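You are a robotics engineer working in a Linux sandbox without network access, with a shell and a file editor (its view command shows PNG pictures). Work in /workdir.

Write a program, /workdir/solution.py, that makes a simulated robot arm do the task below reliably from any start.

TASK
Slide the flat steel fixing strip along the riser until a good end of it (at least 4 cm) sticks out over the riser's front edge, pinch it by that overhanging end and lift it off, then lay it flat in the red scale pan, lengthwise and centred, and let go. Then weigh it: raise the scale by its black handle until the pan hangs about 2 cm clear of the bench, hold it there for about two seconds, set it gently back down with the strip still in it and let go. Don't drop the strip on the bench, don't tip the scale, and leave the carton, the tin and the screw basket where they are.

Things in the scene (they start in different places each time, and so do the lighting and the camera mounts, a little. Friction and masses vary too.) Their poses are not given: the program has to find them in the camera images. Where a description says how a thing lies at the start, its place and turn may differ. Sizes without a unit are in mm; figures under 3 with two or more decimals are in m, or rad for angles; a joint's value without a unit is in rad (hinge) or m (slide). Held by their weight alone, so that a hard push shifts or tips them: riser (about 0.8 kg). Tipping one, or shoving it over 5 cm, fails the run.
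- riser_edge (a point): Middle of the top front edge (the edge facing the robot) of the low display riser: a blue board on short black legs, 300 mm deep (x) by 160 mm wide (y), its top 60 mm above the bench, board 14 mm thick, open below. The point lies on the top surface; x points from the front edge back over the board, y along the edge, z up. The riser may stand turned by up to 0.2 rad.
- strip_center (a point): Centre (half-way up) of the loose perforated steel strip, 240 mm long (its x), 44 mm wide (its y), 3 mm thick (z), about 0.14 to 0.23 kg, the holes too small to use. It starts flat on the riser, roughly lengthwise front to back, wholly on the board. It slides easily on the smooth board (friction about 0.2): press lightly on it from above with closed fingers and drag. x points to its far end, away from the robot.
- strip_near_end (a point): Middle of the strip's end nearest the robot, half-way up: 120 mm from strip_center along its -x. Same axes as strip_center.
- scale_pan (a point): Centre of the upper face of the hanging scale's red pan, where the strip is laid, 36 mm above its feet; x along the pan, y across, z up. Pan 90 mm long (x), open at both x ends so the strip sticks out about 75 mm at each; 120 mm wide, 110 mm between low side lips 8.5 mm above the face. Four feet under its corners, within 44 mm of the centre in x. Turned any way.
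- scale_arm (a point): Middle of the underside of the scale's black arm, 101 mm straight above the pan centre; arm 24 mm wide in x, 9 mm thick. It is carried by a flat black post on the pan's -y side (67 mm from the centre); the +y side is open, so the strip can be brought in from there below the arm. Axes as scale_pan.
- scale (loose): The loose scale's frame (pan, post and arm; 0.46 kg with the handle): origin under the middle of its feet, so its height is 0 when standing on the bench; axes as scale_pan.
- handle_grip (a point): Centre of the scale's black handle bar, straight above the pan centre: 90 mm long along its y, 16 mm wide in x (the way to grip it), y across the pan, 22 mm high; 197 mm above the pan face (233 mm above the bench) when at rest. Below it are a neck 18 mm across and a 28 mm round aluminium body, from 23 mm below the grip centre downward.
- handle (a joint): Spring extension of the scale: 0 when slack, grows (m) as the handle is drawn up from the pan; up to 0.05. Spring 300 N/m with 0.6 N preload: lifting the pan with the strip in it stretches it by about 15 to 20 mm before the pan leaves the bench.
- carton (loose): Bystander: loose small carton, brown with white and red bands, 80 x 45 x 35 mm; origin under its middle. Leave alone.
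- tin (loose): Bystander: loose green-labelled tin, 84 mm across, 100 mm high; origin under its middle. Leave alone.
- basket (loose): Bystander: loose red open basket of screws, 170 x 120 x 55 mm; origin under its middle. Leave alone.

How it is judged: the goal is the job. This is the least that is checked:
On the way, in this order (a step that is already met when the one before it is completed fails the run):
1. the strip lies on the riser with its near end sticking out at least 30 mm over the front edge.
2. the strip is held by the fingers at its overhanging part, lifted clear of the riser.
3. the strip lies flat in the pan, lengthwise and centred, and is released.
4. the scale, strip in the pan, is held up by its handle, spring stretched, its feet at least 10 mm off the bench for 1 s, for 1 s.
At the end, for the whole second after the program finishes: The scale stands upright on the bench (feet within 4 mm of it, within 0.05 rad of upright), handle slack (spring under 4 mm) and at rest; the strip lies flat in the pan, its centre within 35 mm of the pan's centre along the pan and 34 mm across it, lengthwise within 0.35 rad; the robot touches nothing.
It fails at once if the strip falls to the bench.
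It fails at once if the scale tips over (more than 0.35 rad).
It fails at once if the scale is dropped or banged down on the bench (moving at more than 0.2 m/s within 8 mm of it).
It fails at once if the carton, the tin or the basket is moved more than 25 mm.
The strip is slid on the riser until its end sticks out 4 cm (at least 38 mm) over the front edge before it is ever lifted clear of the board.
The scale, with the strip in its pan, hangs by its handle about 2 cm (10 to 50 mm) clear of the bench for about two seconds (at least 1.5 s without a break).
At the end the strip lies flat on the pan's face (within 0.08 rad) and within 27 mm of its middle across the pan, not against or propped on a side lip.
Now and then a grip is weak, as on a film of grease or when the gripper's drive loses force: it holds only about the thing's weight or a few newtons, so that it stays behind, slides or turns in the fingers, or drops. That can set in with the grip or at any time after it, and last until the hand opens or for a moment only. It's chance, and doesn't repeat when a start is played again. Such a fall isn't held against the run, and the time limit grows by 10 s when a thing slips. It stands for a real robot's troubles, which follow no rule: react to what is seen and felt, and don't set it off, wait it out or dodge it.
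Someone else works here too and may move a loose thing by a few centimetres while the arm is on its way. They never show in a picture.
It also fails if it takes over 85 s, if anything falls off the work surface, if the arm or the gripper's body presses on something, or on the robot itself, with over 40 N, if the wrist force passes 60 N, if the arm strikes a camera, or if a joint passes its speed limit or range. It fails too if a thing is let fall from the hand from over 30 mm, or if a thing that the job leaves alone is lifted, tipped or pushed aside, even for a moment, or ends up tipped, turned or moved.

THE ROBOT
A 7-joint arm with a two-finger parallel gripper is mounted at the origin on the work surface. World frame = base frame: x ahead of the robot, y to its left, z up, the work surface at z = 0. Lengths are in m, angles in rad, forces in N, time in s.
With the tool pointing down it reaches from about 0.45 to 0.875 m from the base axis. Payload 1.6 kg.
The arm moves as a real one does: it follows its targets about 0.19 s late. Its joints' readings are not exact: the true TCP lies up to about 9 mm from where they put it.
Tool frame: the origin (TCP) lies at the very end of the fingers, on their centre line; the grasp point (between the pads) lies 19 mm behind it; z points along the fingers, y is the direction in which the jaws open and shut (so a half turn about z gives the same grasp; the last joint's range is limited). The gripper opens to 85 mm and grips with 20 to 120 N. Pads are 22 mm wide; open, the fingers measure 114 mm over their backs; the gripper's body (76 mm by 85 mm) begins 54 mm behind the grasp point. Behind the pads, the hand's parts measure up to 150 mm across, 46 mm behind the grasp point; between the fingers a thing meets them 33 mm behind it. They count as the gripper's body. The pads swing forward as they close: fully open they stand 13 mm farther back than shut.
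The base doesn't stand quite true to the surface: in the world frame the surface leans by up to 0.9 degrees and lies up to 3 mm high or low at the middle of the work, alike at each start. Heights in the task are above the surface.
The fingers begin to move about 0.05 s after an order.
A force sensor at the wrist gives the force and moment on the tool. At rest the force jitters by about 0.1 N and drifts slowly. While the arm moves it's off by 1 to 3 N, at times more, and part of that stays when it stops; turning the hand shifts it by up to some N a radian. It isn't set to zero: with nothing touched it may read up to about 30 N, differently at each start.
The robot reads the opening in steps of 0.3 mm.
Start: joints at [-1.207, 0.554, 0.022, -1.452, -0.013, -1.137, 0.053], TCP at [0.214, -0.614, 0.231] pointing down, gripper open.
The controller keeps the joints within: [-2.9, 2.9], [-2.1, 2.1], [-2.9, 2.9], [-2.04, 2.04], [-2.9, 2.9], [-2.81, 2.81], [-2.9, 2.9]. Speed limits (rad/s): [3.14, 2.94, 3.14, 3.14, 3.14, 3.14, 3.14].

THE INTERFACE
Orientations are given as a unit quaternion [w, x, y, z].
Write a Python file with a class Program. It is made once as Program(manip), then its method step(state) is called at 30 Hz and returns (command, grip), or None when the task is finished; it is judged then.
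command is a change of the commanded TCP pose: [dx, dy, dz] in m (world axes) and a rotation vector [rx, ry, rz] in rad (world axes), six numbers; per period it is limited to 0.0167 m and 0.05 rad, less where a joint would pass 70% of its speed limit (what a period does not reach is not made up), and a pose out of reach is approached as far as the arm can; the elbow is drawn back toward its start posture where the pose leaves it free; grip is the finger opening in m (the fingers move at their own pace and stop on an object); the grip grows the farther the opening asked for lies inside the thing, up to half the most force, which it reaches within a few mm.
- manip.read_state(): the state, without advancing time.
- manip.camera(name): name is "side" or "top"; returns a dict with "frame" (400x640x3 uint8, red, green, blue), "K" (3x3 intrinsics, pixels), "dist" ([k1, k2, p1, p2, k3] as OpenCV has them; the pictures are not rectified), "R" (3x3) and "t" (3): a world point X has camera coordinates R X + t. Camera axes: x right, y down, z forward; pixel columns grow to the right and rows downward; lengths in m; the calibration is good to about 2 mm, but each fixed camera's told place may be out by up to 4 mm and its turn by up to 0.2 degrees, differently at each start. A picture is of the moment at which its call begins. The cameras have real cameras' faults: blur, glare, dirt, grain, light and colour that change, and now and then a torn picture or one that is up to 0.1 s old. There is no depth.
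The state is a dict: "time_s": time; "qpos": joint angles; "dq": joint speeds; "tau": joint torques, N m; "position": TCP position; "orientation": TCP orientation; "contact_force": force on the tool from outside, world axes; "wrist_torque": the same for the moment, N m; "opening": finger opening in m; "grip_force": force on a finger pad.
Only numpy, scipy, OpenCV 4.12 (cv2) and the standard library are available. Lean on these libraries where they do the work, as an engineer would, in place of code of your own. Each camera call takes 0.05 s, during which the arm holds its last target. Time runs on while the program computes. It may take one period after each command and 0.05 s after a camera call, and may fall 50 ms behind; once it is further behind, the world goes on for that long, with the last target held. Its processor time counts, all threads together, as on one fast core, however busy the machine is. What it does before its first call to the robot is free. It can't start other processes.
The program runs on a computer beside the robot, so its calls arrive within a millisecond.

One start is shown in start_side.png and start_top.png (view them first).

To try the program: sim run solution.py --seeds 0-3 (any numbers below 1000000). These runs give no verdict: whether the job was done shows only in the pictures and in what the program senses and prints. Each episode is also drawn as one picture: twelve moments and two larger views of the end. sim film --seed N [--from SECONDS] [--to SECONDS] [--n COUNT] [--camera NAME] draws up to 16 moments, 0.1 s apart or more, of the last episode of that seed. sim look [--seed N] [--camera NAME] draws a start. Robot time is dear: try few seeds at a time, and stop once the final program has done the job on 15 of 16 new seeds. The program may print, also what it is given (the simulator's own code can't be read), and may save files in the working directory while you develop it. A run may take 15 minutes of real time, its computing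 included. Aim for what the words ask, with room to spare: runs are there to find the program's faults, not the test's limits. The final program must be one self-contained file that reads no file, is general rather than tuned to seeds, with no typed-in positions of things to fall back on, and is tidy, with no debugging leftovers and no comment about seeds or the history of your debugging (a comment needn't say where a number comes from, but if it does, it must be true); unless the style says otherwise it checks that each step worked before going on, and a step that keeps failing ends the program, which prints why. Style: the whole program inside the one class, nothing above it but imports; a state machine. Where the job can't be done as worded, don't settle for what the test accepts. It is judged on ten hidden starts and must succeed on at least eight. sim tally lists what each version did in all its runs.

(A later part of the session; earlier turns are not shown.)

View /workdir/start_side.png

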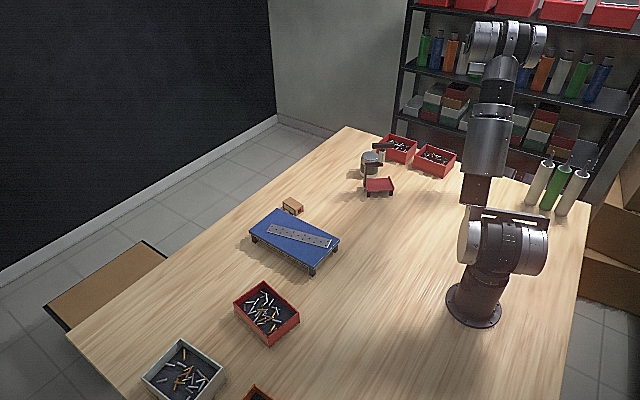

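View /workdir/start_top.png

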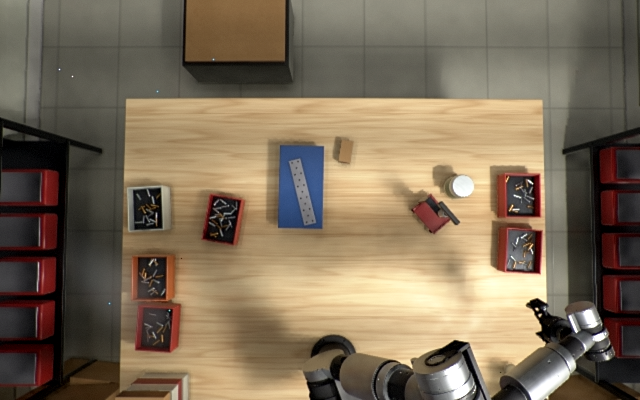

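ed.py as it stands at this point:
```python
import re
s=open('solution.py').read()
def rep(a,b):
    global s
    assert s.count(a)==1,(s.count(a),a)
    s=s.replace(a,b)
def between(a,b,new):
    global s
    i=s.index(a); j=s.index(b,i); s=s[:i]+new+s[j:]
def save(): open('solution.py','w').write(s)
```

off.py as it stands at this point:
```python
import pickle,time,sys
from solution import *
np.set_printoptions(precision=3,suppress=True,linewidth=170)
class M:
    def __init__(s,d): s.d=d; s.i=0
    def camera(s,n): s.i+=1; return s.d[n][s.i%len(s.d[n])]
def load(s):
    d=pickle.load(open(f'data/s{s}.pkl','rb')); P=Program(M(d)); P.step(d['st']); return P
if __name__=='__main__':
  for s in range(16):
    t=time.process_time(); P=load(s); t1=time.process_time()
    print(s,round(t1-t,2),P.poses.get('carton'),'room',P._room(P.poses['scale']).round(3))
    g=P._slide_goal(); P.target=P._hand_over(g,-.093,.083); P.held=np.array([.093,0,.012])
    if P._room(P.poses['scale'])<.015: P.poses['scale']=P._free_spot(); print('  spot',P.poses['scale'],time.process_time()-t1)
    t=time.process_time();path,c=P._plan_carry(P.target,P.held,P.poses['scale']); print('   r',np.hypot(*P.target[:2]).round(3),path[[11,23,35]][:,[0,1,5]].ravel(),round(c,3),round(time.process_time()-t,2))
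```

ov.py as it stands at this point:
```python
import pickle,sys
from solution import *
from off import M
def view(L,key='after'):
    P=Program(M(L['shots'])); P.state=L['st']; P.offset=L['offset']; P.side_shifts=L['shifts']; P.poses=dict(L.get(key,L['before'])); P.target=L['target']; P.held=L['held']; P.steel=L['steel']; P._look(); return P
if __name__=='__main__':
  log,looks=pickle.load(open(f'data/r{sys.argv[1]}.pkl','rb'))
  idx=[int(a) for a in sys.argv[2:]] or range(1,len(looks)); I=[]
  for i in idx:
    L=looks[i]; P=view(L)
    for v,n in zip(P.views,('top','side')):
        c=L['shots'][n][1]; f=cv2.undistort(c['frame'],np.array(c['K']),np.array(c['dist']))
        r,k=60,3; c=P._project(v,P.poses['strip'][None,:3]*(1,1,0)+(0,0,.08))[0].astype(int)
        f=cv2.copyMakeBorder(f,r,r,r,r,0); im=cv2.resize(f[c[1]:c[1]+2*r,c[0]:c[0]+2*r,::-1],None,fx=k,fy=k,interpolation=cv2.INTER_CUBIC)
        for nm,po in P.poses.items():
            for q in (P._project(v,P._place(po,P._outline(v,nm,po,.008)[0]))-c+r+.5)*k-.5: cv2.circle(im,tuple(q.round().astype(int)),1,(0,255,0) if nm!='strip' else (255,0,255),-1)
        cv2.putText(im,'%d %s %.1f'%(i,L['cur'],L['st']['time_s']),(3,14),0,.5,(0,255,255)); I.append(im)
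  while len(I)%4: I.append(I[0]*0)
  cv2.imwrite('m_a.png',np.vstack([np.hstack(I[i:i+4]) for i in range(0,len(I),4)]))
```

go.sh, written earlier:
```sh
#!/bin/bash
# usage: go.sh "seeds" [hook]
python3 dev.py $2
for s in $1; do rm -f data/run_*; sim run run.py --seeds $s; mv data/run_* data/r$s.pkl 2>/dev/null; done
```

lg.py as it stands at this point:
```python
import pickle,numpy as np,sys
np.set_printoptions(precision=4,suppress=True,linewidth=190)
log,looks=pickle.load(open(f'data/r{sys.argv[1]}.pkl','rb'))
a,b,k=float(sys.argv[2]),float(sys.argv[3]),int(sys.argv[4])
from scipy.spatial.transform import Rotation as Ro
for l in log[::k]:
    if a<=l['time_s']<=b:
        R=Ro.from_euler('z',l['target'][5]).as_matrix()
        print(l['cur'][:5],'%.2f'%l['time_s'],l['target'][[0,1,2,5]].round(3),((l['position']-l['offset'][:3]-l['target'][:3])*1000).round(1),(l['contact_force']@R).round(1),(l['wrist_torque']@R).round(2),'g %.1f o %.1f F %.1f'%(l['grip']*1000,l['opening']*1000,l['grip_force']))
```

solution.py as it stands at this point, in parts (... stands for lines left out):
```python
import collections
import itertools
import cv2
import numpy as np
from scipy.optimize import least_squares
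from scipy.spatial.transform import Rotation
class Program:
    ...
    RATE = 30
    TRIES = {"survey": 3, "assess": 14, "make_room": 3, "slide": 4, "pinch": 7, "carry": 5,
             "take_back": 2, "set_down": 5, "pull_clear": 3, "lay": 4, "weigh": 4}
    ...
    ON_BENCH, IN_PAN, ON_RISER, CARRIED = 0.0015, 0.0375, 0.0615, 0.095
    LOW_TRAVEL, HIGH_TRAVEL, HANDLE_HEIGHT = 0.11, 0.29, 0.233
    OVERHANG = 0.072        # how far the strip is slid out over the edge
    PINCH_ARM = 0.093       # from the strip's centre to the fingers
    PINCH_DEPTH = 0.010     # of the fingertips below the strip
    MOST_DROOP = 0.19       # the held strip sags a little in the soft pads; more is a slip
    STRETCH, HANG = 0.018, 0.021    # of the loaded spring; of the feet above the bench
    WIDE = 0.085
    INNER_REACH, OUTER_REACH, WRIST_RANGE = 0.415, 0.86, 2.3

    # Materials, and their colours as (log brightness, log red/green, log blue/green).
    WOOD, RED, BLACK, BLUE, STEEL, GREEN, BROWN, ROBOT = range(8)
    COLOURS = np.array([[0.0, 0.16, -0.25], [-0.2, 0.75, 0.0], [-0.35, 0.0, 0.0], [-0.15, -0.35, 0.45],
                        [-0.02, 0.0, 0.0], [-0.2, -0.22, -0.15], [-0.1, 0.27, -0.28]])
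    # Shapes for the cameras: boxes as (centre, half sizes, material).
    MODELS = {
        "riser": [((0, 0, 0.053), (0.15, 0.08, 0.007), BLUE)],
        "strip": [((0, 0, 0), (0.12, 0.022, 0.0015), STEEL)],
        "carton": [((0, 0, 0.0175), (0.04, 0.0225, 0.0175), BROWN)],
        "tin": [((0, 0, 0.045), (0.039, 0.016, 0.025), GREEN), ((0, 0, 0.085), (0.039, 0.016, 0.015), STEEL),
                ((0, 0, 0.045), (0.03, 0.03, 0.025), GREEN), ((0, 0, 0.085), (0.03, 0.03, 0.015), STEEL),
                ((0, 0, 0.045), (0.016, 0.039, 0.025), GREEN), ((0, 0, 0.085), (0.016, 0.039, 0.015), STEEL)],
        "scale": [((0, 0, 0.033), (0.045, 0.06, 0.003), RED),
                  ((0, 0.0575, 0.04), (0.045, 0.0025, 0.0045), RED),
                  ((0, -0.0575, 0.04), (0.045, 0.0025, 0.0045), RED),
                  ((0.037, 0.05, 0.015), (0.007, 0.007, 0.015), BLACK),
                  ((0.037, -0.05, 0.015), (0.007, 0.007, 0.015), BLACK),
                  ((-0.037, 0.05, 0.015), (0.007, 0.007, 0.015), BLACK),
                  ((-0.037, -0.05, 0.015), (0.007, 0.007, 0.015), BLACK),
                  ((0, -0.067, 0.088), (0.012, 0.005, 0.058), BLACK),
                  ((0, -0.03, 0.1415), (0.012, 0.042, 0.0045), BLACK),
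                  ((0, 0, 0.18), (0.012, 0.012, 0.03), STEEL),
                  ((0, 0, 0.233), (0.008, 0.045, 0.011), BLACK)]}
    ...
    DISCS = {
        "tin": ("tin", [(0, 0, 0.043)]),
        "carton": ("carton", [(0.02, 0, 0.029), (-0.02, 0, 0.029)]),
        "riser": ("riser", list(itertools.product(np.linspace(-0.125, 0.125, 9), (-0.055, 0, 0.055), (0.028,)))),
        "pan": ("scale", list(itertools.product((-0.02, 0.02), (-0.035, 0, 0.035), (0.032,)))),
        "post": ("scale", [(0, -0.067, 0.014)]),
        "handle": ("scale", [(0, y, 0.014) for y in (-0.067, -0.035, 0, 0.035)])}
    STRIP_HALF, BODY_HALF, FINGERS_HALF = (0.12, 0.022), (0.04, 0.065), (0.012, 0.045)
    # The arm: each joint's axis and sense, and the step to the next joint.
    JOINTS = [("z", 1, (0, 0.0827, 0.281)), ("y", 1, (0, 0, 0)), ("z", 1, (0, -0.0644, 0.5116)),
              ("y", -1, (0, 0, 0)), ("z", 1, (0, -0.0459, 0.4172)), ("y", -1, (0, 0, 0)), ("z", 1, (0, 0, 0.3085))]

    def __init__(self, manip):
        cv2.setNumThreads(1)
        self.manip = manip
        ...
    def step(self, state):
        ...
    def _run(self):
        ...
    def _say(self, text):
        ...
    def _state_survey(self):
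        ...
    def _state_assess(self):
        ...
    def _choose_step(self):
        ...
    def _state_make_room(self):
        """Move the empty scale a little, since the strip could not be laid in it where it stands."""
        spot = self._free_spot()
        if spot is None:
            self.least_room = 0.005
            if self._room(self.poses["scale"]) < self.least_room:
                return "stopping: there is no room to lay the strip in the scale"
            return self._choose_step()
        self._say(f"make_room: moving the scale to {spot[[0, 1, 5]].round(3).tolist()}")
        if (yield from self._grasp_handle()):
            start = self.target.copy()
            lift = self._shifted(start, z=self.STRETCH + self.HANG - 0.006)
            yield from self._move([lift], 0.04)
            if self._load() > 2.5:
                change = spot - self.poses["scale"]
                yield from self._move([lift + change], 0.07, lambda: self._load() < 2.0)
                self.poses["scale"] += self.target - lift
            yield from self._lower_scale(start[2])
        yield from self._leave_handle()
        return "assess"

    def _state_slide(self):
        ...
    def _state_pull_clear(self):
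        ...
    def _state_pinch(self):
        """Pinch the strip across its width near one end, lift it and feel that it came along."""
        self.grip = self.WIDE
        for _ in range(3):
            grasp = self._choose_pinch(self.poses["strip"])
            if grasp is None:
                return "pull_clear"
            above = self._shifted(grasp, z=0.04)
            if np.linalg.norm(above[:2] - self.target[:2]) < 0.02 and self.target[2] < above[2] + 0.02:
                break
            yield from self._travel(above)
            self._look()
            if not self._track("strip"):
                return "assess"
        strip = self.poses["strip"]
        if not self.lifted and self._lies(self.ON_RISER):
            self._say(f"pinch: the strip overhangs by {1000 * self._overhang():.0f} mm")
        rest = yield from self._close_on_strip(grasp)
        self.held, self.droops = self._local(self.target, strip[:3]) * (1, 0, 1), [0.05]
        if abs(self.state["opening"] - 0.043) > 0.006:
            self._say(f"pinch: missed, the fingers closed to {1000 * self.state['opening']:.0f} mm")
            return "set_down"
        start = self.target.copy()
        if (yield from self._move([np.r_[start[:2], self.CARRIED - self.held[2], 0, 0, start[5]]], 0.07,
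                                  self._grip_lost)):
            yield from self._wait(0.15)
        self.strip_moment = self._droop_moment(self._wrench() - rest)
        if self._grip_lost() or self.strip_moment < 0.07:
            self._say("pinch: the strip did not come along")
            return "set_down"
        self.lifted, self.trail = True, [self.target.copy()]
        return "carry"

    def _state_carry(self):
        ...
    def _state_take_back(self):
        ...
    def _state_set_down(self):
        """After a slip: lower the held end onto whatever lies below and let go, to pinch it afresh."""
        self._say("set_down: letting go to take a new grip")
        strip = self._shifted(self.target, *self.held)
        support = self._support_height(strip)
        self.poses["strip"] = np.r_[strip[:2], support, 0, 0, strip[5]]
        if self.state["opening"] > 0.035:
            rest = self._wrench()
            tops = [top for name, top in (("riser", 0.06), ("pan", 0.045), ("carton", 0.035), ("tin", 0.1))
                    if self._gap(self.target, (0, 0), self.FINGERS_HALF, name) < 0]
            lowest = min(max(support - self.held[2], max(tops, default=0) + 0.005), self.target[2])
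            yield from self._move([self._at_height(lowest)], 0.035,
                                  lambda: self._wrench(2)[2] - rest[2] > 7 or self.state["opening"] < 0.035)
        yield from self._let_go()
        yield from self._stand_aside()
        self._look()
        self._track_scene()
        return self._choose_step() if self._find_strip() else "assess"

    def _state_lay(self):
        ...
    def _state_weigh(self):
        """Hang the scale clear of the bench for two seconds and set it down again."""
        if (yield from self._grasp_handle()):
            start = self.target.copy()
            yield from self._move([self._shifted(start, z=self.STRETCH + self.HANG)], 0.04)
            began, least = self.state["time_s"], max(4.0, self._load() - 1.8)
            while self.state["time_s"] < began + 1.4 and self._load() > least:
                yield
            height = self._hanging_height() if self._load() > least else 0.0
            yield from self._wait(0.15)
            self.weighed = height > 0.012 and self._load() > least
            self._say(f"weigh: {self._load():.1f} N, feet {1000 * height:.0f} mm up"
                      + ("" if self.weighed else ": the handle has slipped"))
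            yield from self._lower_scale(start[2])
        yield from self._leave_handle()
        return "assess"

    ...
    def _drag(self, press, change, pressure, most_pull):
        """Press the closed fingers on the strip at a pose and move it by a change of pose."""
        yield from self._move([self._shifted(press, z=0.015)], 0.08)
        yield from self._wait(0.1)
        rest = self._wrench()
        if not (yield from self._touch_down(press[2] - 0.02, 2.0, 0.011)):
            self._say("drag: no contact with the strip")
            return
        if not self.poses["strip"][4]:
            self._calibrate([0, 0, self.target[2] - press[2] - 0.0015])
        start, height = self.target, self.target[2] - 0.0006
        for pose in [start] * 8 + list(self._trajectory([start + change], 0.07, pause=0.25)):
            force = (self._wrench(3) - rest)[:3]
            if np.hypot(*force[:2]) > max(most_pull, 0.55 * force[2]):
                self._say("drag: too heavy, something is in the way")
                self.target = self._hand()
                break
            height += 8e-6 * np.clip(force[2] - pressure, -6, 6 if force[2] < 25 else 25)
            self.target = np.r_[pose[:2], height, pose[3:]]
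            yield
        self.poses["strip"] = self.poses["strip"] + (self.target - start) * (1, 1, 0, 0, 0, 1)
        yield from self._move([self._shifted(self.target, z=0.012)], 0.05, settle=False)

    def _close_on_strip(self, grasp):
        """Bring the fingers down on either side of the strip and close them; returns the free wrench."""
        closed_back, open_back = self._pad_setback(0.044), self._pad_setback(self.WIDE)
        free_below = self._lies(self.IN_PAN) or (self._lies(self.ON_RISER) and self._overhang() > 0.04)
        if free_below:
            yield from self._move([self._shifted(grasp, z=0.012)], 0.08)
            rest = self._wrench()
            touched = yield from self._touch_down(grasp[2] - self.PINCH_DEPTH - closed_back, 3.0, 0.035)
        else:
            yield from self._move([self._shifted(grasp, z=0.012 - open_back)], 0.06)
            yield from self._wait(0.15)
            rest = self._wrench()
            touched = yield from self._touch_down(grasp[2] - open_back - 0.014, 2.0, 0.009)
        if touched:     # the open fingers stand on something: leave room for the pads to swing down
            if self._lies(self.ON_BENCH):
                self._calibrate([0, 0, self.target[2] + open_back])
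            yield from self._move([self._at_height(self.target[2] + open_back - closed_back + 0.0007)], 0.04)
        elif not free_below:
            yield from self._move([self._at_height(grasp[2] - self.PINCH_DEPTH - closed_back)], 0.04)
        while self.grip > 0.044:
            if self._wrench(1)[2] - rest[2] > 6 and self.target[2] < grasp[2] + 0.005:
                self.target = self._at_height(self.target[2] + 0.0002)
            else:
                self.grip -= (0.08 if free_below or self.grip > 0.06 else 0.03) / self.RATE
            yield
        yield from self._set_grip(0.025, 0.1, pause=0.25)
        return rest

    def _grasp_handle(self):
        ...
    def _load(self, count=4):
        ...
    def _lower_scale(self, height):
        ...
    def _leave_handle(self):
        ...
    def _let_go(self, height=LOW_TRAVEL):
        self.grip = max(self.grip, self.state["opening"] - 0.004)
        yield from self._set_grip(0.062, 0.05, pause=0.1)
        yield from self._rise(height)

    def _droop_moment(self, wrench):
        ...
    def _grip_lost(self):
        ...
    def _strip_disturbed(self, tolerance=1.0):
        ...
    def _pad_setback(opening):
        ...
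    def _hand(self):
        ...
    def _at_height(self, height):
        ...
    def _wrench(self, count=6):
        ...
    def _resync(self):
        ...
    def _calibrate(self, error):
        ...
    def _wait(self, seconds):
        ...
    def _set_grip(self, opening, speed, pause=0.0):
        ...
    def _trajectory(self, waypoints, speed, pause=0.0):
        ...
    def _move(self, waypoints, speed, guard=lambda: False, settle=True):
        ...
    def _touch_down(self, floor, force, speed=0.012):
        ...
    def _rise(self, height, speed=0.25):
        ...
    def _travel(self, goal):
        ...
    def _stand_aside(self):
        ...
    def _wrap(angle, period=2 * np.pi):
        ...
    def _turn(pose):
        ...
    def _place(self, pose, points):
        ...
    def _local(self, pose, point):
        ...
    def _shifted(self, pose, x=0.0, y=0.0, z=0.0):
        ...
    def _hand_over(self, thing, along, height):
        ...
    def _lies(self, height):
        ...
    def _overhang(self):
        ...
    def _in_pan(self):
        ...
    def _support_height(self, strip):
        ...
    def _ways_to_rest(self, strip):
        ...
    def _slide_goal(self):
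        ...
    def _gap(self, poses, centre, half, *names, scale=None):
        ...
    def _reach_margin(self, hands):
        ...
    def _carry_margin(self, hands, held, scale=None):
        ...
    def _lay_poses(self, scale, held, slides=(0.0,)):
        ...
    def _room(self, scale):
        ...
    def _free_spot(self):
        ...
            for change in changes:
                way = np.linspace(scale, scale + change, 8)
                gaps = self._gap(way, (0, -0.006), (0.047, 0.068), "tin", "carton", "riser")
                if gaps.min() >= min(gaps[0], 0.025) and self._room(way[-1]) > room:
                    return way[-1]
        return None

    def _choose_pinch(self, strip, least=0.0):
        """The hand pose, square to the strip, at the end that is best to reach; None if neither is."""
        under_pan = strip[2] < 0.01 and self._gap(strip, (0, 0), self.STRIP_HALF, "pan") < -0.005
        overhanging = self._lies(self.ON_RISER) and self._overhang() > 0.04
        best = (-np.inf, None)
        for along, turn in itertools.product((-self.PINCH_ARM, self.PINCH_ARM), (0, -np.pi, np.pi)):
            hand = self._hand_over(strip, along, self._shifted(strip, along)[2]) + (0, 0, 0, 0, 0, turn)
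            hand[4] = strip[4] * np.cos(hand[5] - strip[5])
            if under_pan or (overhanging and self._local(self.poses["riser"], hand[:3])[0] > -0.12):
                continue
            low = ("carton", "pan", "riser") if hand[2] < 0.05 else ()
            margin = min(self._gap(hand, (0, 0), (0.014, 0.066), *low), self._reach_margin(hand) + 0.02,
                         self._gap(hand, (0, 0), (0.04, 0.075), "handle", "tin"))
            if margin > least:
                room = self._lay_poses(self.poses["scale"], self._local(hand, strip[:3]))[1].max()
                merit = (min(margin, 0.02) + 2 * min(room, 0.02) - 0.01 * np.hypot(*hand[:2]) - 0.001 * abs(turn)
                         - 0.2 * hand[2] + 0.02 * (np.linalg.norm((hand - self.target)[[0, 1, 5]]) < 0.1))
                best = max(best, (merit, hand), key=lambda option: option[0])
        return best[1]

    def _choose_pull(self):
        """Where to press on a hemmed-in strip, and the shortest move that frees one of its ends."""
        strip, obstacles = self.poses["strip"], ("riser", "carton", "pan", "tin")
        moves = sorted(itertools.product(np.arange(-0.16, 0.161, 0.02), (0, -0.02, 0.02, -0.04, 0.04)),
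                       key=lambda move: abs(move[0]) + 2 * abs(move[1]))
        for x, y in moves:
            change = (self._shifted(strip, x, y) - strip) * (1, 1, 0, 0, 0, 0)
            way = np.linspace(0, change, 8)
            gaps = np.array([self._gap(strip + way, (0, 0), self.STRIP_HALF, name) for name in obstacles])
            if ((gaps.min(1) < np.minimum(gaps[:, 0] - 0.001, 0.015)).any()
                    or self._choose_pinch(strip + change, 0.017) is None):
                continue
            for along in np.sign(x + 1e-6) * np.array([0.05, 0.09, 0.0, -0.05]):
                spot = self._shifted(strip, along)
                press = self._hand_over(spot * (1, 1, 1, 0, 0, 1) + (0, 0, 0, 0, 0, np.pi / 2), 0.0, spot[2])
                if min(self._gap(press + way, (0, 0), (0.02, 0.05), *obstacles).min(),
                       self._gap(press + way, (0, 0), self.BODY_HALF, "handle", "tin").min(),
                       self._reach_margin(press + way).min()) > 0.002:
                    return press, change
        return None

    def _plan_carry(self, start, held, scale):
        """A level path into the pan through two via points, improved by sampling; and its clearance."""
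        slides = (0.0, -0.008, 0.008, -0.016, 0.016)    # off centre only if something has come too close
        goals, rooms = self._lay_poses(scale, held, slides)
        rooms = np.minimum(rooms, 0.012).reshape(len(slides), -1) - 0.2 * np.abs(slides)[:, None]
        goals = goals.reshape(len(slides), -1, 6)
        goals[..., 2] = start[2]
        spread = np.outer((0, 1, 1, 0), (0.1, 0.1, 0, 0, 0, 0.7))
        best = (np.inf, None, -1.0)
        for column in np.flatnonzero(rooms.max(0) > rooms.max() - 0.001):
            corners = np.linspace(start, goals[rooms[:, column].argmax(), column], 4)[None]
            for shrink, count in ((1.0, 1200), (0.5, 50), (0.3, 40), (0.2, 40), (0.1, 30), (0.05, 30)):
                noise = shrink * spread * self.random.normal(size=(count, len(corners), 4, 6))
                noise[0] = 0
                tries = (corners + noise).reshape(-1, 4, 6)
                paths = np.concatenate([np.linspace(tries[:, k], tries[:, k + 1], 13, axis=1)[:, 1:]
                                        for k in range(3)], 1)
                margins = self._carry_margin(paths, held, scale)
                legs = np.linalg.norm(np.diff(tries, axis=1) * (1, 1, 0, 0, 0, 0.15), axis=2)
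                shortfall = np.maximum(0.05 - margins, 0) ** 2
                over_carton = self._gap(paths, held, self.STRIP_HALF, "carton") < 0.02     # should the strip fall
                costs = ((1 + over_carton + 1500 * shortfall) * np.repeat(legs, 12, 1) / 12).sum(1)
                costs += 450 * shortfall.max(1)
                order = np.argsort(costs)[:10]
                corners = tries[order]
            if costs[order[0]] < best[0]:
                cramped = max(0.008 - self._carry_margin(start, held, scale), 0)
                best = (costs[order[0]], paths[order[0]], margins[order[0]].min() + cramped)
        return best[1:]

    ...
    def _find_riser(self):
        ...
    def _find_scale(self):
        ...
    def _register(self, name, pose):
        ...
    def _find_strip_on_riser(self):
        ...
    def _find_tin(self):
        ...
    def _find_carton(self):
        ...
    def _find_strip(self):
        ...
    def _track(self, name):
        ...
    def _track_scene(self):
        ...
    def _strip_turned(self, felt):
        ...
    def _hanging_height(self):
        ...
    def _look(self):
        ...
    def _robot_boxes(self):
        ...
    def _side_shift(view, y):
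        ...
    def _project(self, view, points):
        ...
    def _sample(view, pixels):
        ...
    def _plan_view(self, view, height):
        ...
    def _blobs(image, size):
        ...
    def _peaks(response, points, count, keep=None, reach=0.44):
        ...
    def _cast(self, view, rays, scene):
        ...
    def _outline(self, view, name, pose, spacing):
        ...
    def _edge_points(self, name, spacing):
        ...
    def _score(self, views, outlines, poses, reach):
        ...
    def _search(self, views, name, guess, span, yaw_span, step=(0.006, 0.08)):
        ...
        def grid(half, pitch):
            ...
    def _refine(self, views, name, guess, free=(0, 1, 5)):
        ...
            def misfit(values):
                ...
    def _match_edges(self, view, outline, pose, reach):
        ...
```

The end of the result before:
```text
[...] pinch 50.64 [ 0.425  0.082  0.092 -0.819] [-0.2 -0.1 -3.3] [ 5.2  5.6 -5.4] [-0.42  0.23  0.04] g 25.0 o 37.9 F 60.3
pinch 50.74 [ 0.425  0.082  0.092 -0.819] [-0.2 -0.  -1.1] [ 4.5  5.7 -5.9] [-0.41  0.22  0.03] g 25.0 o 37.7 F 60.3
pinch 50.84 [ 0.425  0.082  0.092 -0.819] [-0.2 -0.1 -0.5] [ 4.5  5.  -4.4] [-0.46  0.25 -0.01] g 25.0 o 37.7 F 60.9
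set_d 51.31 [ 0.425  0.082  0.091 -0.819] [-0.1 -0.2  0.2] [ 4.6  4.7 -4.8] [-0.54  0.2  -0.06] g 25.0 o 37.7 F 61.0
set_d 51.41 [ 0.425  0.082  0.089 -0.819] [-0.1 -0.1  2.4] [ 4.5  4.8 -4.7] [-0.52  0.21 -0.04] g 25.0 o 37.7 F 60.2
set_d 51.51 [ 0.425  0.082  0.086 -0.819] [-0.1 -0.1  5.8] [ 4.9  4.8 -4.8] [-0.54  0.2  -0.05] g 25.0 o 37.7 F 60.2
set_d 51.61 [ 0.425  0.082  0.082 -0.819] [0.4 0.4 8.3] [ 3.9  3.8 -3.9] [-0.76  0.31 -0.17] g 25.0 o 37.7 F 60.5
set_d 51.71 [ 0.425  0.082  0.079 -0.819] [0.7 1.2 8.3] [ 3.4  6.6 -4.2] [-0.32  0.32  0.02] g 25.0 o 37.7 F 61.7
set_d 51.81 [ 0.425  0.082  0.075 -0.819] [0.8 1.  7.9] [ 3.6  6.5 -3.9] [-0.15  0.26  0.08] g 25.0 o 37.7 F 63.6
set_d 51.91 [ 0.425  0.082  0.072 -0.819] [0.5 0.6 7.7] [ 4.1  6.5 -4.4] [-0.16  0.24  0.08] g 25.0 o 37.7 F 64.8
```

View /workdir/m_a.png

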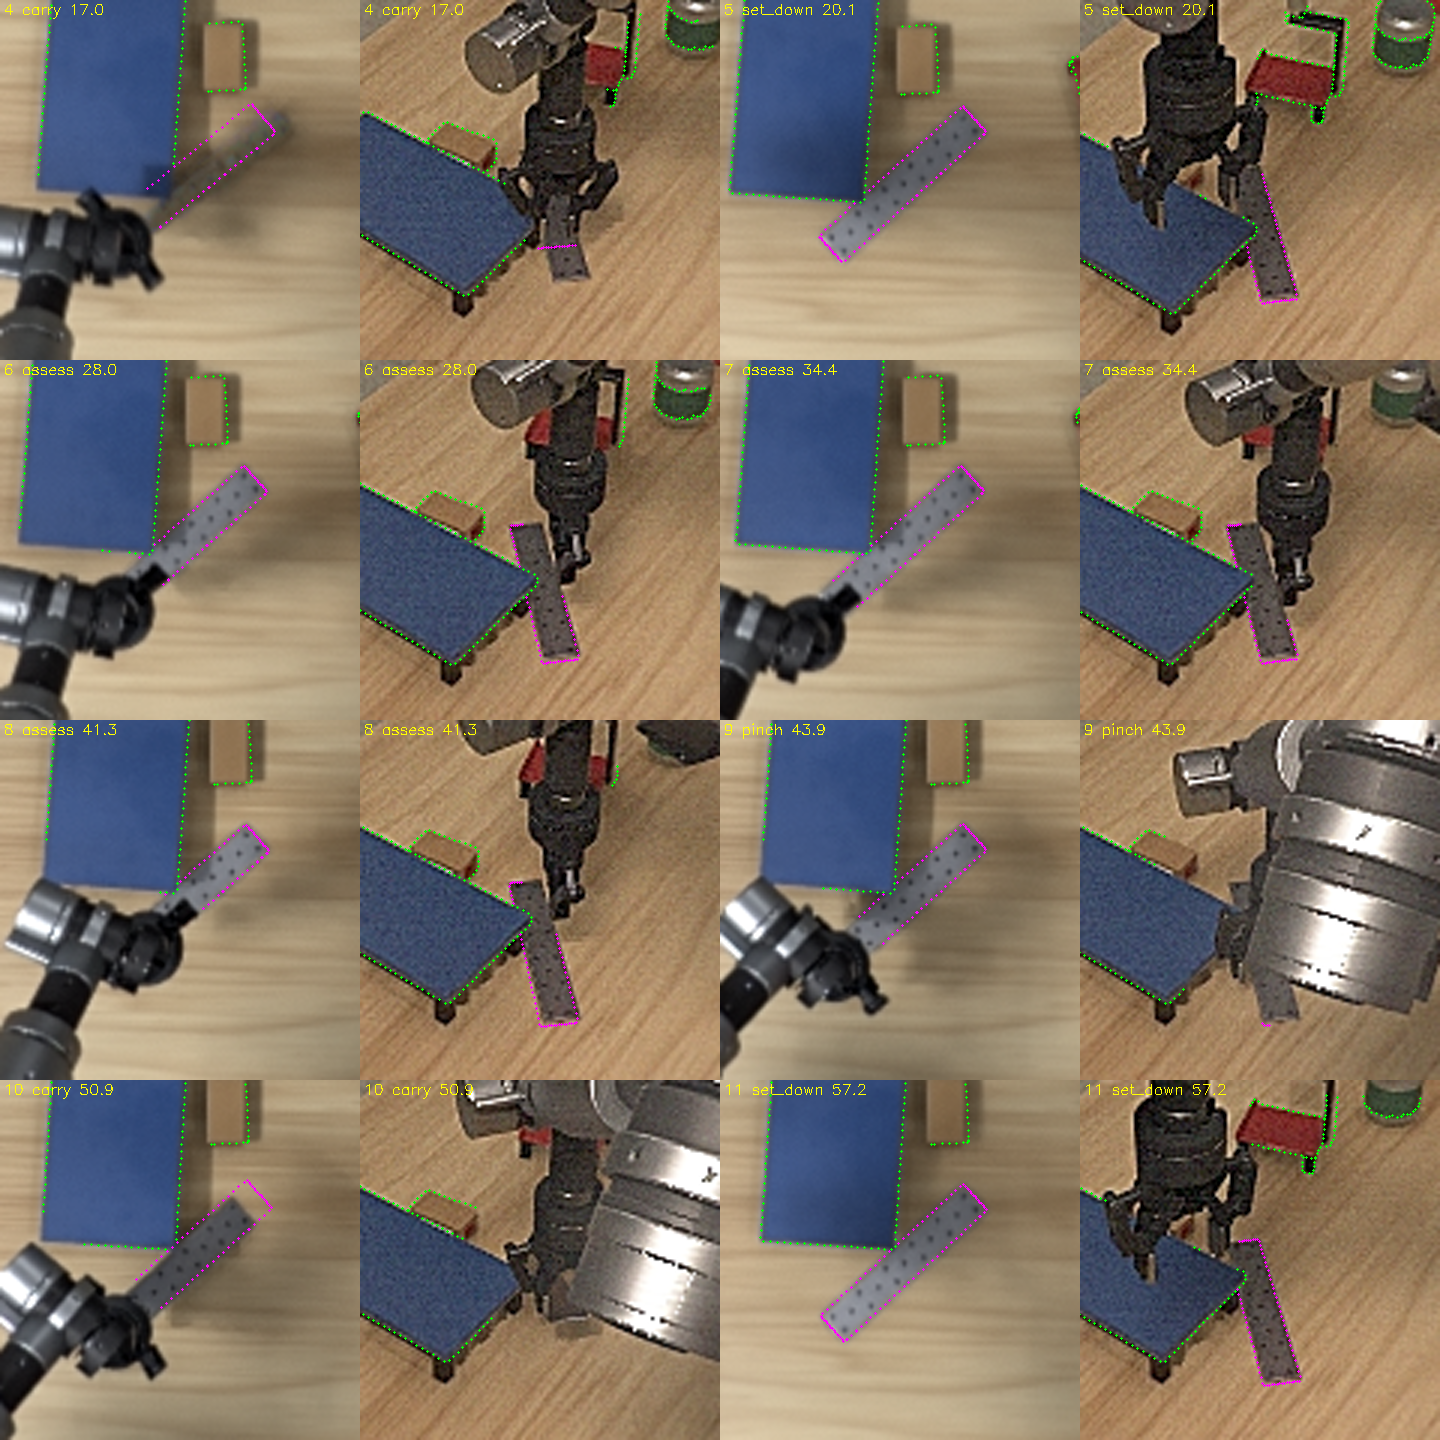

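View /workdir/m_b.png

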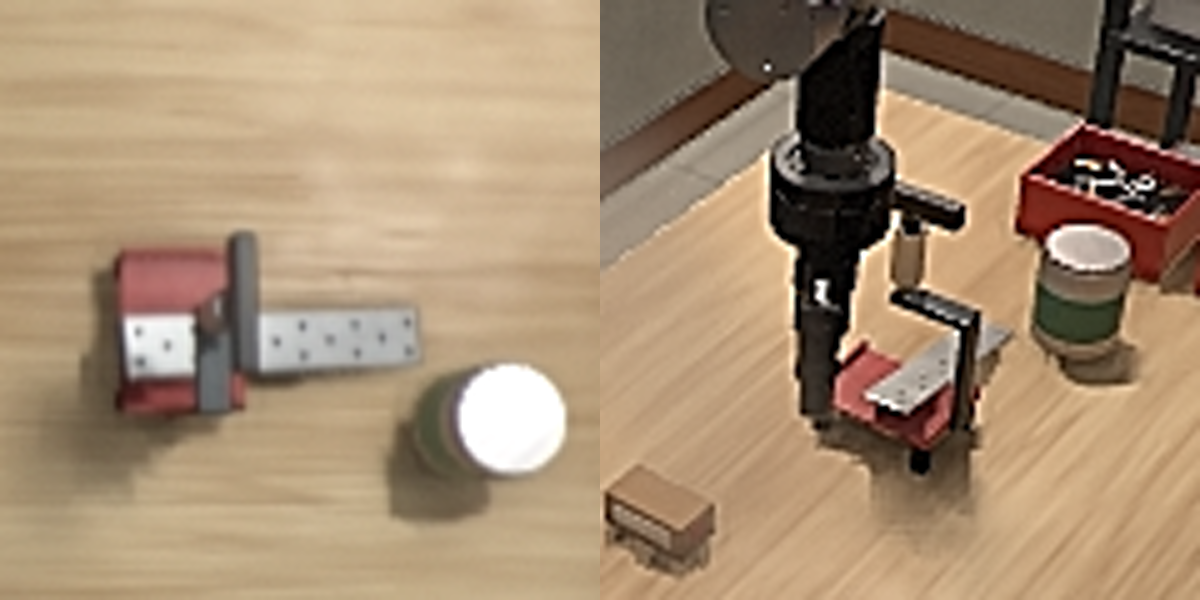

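```bash
cd /workdir; python3 - <<'E'
from ed import *
rep("""        start, height = self.target, self.target[2] - 0.0006
        for pose in [start] * 8 + list(self._trajectory([start + change], 0.07, pause=0.25)):
""","""        start, height = self.target, self.target[2] - pressure / self.ARM_STIFFNESS
        for tick, pose in enumerate(self._trajectory([start + change], 0.07, pause=0.25)):
""")
rep("""            height += 8e-6 * np.clip(force[2] - pressure, -6, 6 if force[2] < 25 else 25)
""","""            if tick > 10:       # until the arm is moving, friction in its joints holds the force as it was
                height += 0.09 * np.clip(force[2] - pressure, -8, 8) / self.ARM_STIFFNESS
""")
rep("    WIDE = 0.085\n","    WIDE = 0.085\n    ARM_STIFFNESS = 9000    # N/m, roughly, up and down\n")
between("    def _choose_pinch","    def _choose_pull",'''    def _choose_pinch(self, strip, least=0.0):
        """The hand pose, square to the strip, at the end that is best to reach; None if neither is."""
        overhanging = self._lies(self.ON_RISER) and self._overhang() > 0.04
        best = (-np.inf, None)
        for arm, end, turn in itertools.product((self.PINCH_ARM, 0.072), (-1, 1), (0, -np.pi, np.pi)):
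            hand = self._hand_over(strip, end * arm, self._shifted(strip, end * arm)[2]) + (0, 0, 0, 0, 0, turn)
            hand[4] = strip[4] * np.cos(hand[5] - strip[5])
            if overhanging and (arm < self.PINCH_ARM or self._local(self.poses["riser"], hand[:3])[0] > -0.12):
                continue
            low = ("carton", "pan", "riser") if hand[2] < 0.05 else ()
            margin = min(self._gap(hand, (0, 0), self.OPEN_HAND_HALF, "tin", *low), self._reach_margin(hand) + 0.02,
                         self._gap(self._shifted(hand, z=0.1), (0, 0), (0.038, 0.043), "tin"),
                         self._gap(self._shifted(hand, z=0.1), (0, 0), (0.04, 0.075), "handle"))
            if margin > least:
                room = self._lay_poses(self.poses["scale"], self._local(hand, strip[:3]))[1].max()
                already_there = np.linalg.norm((hand - self.target)[[0, 1, 5]]) < 0.1
                merit = (min(margin, 0.02) + 2 * min(room, 0.02) + 0.02 * already_there + 0.3 * arm
                         - 0.2 * hand[2] - 0.01 * np.hypot(*hand[:2]) - 0.001 * abs(turn))
                best = max(best, (merit, hand), key=lambda option: option[0])
        return best[1]

    def _way_out(self):
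        """The least shift that takes the held strip, lying on the bench, from under the riser or the pan."""
        angles = np.arange(0, 2 * np.pi, 0.4)
        for distance, angle in itertools.product(np.arange(0, 0.12, 0.015), angles):
            way = self.target + np.linspace(0, distance * np.array([np.cos(angle), np.sin(angle), 0, 0, 0, 0]), 6)
            gaps = np.array([self._gap(way, centre, half, name) for name in ("riser", "pan", "carton", "tin")
                             for centre, half in ((self.held, self.STRIP_HALF), ((0, 0), self.OPEN_HAND_HALF))])
            if (gaps[[0, 2], -1].min() > 0.008 and self._reach_margin(way[-1]) > -0.02
                    and (gaps.min(1) >= np.minimum(gaps[:, 0] - 0.002, 0.01)).all()):
                return way[-1] - self.target
        return np.zeros(6)

''')
rep("    STRIP_HALF, BODY_HALF, FINGERS_HALF = (0.12, 0.022), (0.04, 0.065), (0.012, 0.045)\n","    # Half sizes in plan of what moves among them.\n    STRIP_HALF, FINGERS_HALF, OPEN_HAND_HALF, BODY_HALF = (0.12, 0.022), (0.012, 0.045), (0.016, 0.073), (0.04, 0.065)\n")
between("        rest = yield from self._close_on_strip(grasp)","            yield from self._wait(0.15)\n        self.strip_moment",'''        rest = yield from self._close_on_strip(grasp)
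        self.held, self.droops = self._local(self.target, strip[:3]) * (1, 0, 1), [0.05]
        if abs(self.state["opening"] - 0.043) > 0.006:
            self._say(f"pinch: missed, the fingers are {1000 * self.state['opening']:.0f} mm apart")
            return "set_down"
        clear = self.target + (self._way_out() if self._lies(self.ON_BENCH) else 0)
        raised = np.r_[clear[:2], self.CARRIED - self.held[2], 0, 0, clear[5]]
        if (yield from self._move([self._shifted(self.target, z=0.005), self._shifted(clear, z=0.008), raised], 0.07,
                                  self._grip_lost)):
''')
between("        if free_below:\n            yield from self._move([self._shifted(grasp, z=0.012)]","        if touched:     #",'''        rest = self._wrench()
        if not (yield from self._move([self._shifted(grasp, z=0.012 - (0 if free_below else open_back))], 0.06,
                                      lambda: self._wrench(2)[2] - rest[2] > 5)):
            self.target = self._shifted(self._hand(), z=0.005)
            return rest
        if free_below:
            rest = self._wrench()
            touched = yield from self._touch_down(grasp[2] - self.PINCH_DEPTH - closed_back, 3.0, 0.035)
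        else:
            yield from self._wait(0.15)
            rest = self._wrench()
            touched = yield from self._touch_down(grasp[2] - open_back - 0.014, 2.0, 0.009)
''')
rep("""        if self.state["opening"] > 0.035:
            tops""","""        if 0.035 < self.state["opening"] < 0.05:
            tops""")
rep("yield from self._set_grip(0.062, 0.05, pause=0.1)","yield from self._set_grip(max(self.grip, 0.062), 0.05, pause=0.1)")
rep("self._choose_pinch(strip + change, 0.017)","self._choose_pinch(strip + change, 0.015)")
save()
E
F="grep -v -e held -e drawn -e 1.run -e printed -e calib"
./go.sh 15 h_weigh.py | $F; ./go.sh "17 3" h_lean.py | $F
```

```text
seed 15: ran (43.18 s, 3.17 s of it while the program computed)
  peaks (forces smoothed over 0.04 s; joint_speed as a share of its limit): {'wrist_N': 9.91, 'joint_speed': 0.4}
      0.0 s  > survey
      0.8 s  > slide
     11.5 s  > assess
     11.5 s     track strip True [ 0.002  0.001 -0.133]
     12.0 s  > pinch
     12.0 s  pinch: the strip overhangs by 78 mm
     15.7 s  > carry
     23.3 s  > lay
     26.3 s  lay: contact -5 mm from where it was expected
     28.9 s  > assess
     29.5 s  the strip lies -0 mm along, -3 mm across, +0.01 rad in the pan
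     29.5 s  > weigh
    HOOK handle
     37.7 s  weigh: 0.4 N, feet 0 mm up: the handle has slipped
     39.1 s  > assess
     39.1 s     track strip False [0. 0. 0.]
     41.1 s  the strip is found at [0.604, -0.333, 0.032, 0.0, -0.261, 1.654]
     41.9 s  > pinch
     41.9 s  > pull_clear
     41.9 s  stopping: the strip lies where the fingers cannot get at it
seed 17: ran (56.96 s, 2.16 s of it while the program computed)
  peaks (forces smoothed over 0.04 s; joint_speed as a share of its limit): {'wrist_N': 16.47, 'joint_speed': 0.34}
      0.0 s  > survey
      0.8 s  > slide
     11.0 s  > assess
     11.0 s     track strip True [ 0.003  0.001 -0.177]
     11.4 s  > pinch
     11.4 s  pinch: the strip overhangs by 75 mm
     15.1 s  > carry
    HOOK drop
     17.5 s  carry: the strip has slipped in the fingers
     17.5 s  > set_down
     17.5 s  set_down: letting go to take a new grip
     20.3 s  the strip is found at [0.511, -0.053, 0.002, 0.0, 0.0, 2.436]
     20.3 s  > pinch
     29.8 s  > carry
     34.4 s     track scale True [0.004 0.003 0.069]
     36.8 s  > lay
     39.3 s  lay: contact -0 mm from where it was expected
     41.8 s  > assess
     41.8 s     track scale True [-0.004 -0.002 -0.052]
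     42.3 s  the strip lies -4 mm along, +6 mm across, +0.05 rad in the pan
     42.3 s  > weigh
     52.0 s  weigh: 7.7 N, feet 22 mm up
     55.2 s  > assess
     55.7 s  the strip lies -6 mm along, +9 mm across, +0.03 rad in the pan
     55.7 s  done: the strip is weighed and lies in the pan
seed 3: ran (55.52 s, 2.12 s of it while the program computed)
  peaks (forces smoothed over 0.04 s; joint_speed as a share of its limit): {'wrist_N': 15.25, 'joint_speed': 0.43}; upsets: ['scale was moved 25 mm at 2.9 s']
      0.0 s  > survey
      0.9 s  > make_room
      0.9 s  make_room: moving the scale to [0.638, -0.179, -1.69]
      3.3 s     track scale True [-0.012  0.021  0.026]
     14.5 s  > assess
     15.1 s  > slide
     23.6 s  > assess
     24.2 s  > pinch
     24.2 s  pinch: the strip overhangs by 69 mm
     27.8 s  > carry
    HOOK drop
     30.2 s  carry: the strip has slipped in the fingers
     30.2 s  > set_down
     30.2 s  set_down: letting go to take a new grip
     33.1 s  the strip is found at [0.696, 0.016, 0.002, 0.0, 0.0, 0.0]
     33.1 s  > pinch
     33.1 s  > pull_clear
     41.2 s  > assess
     41.2 s     track strip True [-0.03   0.003  0.024]
     41.6 s  > pinch
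     41.6 s  > pull_clear
     47.6 s  > assess
     47.6 s     track strip True [-0.039 -0.003 -0.043]
     48.1 s  > pinch
     48.1 s  > pull_clear
     53.8 s  > assess
     53.8 s     track strip True [-0.018  0.002  0.035]
     54.2 s  > pinch
     54.2 s  stopping: the step 'pull_clear' keeps failing
Traceback (most recent call last):
  File "<stdin>", line 70, in <module>
  File "/workdir/ed.py", line 5, in rep
    assert s.count(a)==1,(s.count(a),a)
           ^^^^^^^^^^^^^
AssertionError: (0, '        if self.state["opening"] > 0.035:\n            tops')
```

```bash
cd /workdir; python3 - <<'E'
from ed import *
rep("""        start, height = self.target, self.target[2] - 0.0006
        for pose in [start] * 8 + list(self._trajectory([start + change], 0.07, pause=0.25)):
""","""        start, height = self.target, self.target[2] - pressure / self.ARM_STIFFNESS
        for tick, pose in enumerate(self._trajectory([start + change], 0.07, pause=0.25)):
""")
rep("""            height += 8e-6 * np.clip(force[2] - pressure, -6, 6 if force[2] < 25 else 25)
""","""            if tick > 10:       # until the arm is moving, friction in its joints holds the force as it was
                height += 0.09 * np.clip(force[2] - pressure, -8, 8) / self.ARM_STIFFNESS
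""")
rep("    WIDE = 0.085\n","    WIDE = 0.085\n    ARM_STIFFNESS = 9000    # N/m, roughly, up and down\n")
between("    def _choose_pinch","    def _choose_pull",'''    def _choose_pinch(self, strip, least=0.0):
        """The hand pose, square to the strip, at the end that is best to reach; None if neither is."""
        overhanging = self._lies(self.ON_RISER) and self._overhang() > 0.04
        best = (-np.inf, None)
        for arm, end, turn in itertools.product((self.PINCH_ARM, 0.072), (-1, 1), (0, -np.pi, np.pi)):
            hand = self._hand_over(strip, end * arm, self._shifted(strip, end * arm)[2]) + (0, 0, 0, 0, 0, turn)
            hand[4] = strip[4] * np.cos(hand[5] - strip[5])
            if overhanging and (arm < self.PINCH_ARM or self._local(self.poses["riser"], hand[:3])[0] > -0.12):
                continue
            low = ("carton", "pan", "riser") if hand[2] < 0.05 else ()
            margin = min(self._gap(hand, (0, 0), self.OPEN_HAND_HALF, "tin", *low), self._reach_margin(hand) + 0.02,
                         self._gap(self._shifted(hand, z=0.1), (0, 0), (0.038, 0.043), "tin"),
                         self._gap(self._shifted(hand, z=0.1), (0, 0), (0.04, 0.075), "handle"))
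            if margin > least:
                room = self._lay_poses(self.poses["scale"], self._local(hand, strip[:3]))[1].max()
                already_there = np.linalg.norm((hand - self.target)[[0, 1, 5]]) < 0.1
                merit = (min(margin, 0.02) + 2 * min(room, 0.02) + 0.02 * already_there + 0.3 * arm
                         - 0.2 * hand[2] - 0.01 * np.hypot(*hand[:2]) - 0.001 * abs(turn))
                best = max(best, (merit, hand), key=lambda option: option[0])
        return best[1]

    def _way_out(self):
        """The least shift that takes the held strip, lying on the bench, from under the riser or the pan."""
        angles = np.arange(0, 2 * np.pi, 0.4)
        for distance, angle in itertools.product(np.arange(0, 0.12, 0.015), angles):
            way = self.target + np.linspace(0, distance * np.array([np.cos(angle), np.sin(angle), 0, 0, 0, 0]), 6)
            gaps = np.array([self._gap(way, centre, half, name) for name in ("riser", "pan", "carton", "tin")
                             for centre, half in ((self.held, self.STRIP_HALF), ((0, 0), self.OPEN_HAND_HALF))])
            if (gaps[[0, 2], -1].min() > 0.008 and self._reach_margin(way[-1]) > -0.02
                    and (gaps.min(1) >= np.minimum(gaps[:, 0] - 0.002, 0.01)).all()):
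                return way[-1] - self.target
        return np.zeros(6)

''')
rep("    STRIP_HALF, BODY_HALF, FINGERS_HALF = (0.12, 0.022), (0.04, 0.065), (0.012, 0.045)\n","    # Half sizes in plan of what moves among them.\n    STRIP_HALF, FINGERS_HALF, OPEN_HAND_HALF, BODY_HALF = (0.12, 0.022), (0.012, 0.045), (0.016, 0.073), (0.04, 0.065)\n")
between("        rest = yield from self._close_on_strip(grasp)","            yield from self._wait(0.15)\n        self.strip_moment",'''        rest = yield from self._close_on_strip(grasp)
        self.held, self.droops = self._local(self.target, strip[:3]) * (1, 0, 1), [0.05]
        if abs(self.state["opening"] - 0.043) > 0.006:
            self._say(f"pinch: missed, the fingers are {1000 * self.state['opening']:.0f} mm apart")
            return "set_down"
        clear = self.target + (self._way_out() if self._lies(self.ON_BENCH) else 0)
        raised = np.r_[clear[:2], self.CARRIED - self.held[2], 0, 0, clear[5]]
        if (yield from self._move([self._shifted(self.target, z=0.005), self._shifted(clear, z=0.008), raised], 0.07,
                                  self._grip_lost)):
''')
between("        if free_below:\n            yield from self._move([self._shifted(grasp, z=0.012)]","        if touched:     #",'''        rest = self._wrench()
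        if not (yield from self._move([self._shifted(grasp, z=0.012 - (0 if free_below else open_back))], 0.06,
                                      lambda: self._wrench(2)[2] - rest[2] > 5)):
            self.target = self._shifted(self._hand(), z=0.005)
            return rest
        if free_below:
            rest = self._wrench()
            touched = yield from self._touch_down(grasp[2] - self.PINCH_DEPTH - closed_back, 3.0, 0.035)
        else:
            yield from self._wait(0.15)
            rest = self._wrench()
            touched = yield from self._touch_down(grasp[2] - open_back - 0.014, 2.0, 0.009)
''')
rep("""        if self.state["opening"] > 0.035:
""","""        if 0.035 < self.state["opening"] < 0.05:
""")
rep("yield from self._set_grip(0.062, 0.05, pause=0.1)","yield from self._set_grip(max(self.grip, 0.062), 0.05, pause=0.1)")
rep("self._choose_pinch(strip + change, 0.017)","self._choose_pinch(strip + change, 0.015)")
rep("((1.0, 1200), (0.5, 50), (0.3, 40), (0.2, 40), (0.1, 30), (0.05, 30))","((1.4, 1500), (0.7, 60), (0.4, 50), (0.25, 40), (0.15, 30), (0.08, 30))")
rep("""        if spot is None:
            self.least_room""","""        if spot is None or np.allclose(spot, self.poses["scale"]):
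            self.least_room""")
save()
E
cat > pl.py <<'E'
from off import *
for s in range(16):
    P=load(s); t=time.process_time(); print(s,np.sort([P._room(P.poses['scale']) for _ in range(12)])[[0,1,2,6,11]],round((time.process_time()-t)/12,2))
E
export OMP_NUM_THREADS=1 OPENBLAS_NUM_THREADS=1; python3 pl.py
cat > pk.py <<'E'
import sys,pickle,time
from ov import *
log,looks=pickle.load(open(f'data/r{sys.argv[1]}.pkl','rb'))
L=looks[int(sys.argv[2])]; P=view(L); print({k:v.round(3) for k,v in P.poses.items()})
t=time.process_time();print(P._choose_pinch(P.poses['strip']),P._choose_pull(),time.process_time()-t)
E
python3 pk.py 15 -1; python3 pk.py 3 -4;  python3 pk.py 3 -1
```

```text
0 [0.002 0.002 0.002 0.002 0.002] 0.0
1 [0.024 0.024 0.024 0.029 0.03 ] 0.09
2 [0.031 0.031 0.031 0.031 0.031] 0.09
3 [0.028 0.028 0.03  0.031 0.031] 0.09
4 [0.031 0.031 0.031 0.031 0.031] 0.09
5 [0.031 0.031 0.031 0.031 0.031] 0.07
6 [0.031 0.031 0.031 0.031 0.031] 0.07
7 [0.031 0.031 0.031 0.031 0.031] 0.18
8 [-0.022 -0.022 -0.022 -0.022 -0.022] 0.0
9 [-0.014  0.009  0.009  0.012  0.012] 0.09
10 [0.013 0.013 0.013 0.013 0.013] 0.19
11 [0.026 0.026 0.026 0.026 0.027] 0.09
12 [0.031 0.031 0.031 0.031 0.031] 0.08
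13 [0.031 0.031 0.031 0.031 0.031] 0.17
14 [0.031 0.031 0.031 0.031 0.031] 0.08
15 [0.031 0.031 0.031 0.031 0.031] 0.16
{'riser': array([ 0.572,  0.297,  0.   ,  0.   ,  0.   , -0.182]), 'scale': array([ 0.611, -0.265,  0.   ,  0.   ,  0.   , -1.548]), 'strip': array([ 0.604, -0.333,  0.032,  0.   , -0.261,  1.654]), 'tin': array([ 0.544, -0.484,  0.   ,  0.   ,  0.   ,  0.   ]), 'carton': array([ 0.693, -0.033,  0.   ,  0.   ,  0.   , -0.01 ])}
None None 0.08091690300000004
{'riser': array([0.652, 0.128, 0.   , 0.   , 0.   , 0.029]), 'scale': array([ 0.638, -0.181,  0.   ,  0.   ,  0.   , -1.719]), 'strip': array([0.696, 0.016, 0.002, 0.   , 0.   , 0.   ]), 'tin': array([ 0.574, -0.425,  0.   ,  0.   ,  0.   ,  0.   ]), 'carton': array([ 0.71 , -0.042,  0.   ,  0.   ,  0.   ,  0.328])}
None (array([0.746, 0.016, 0.002, 0.   , 0.   , 1.571]), array([0.06, 0.  , 0.  , 0.  , 0.  , 0.  ])) 0.03356374399999995
{'riser': array([0.653, 0.128, 0.   , 0.   , 0.   , 0.03 ]), 'scale': array([ 0.638, -0.18 ,  0.   ,  0.   ,  0.   , -1.714]), 'strip': array([0.728, 0.02 , 0.002, 0.   , 0.   , 0.016]), 'tin': array([ 0.574, -0.426,  0.   ,  0.   ,  0.   ,  0.   ]), 'carton': array([ 0.71 , -0.042,  0.   ,  0.   ,  0.   ,  0.328])}
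None (array([0.778, 0.021, 0.002, 0.   , 0.   , 1.587]), array([0.02, 0.  , 0.  , 0.  , 0.  , 0.  ])) 0.019444446999999976
```

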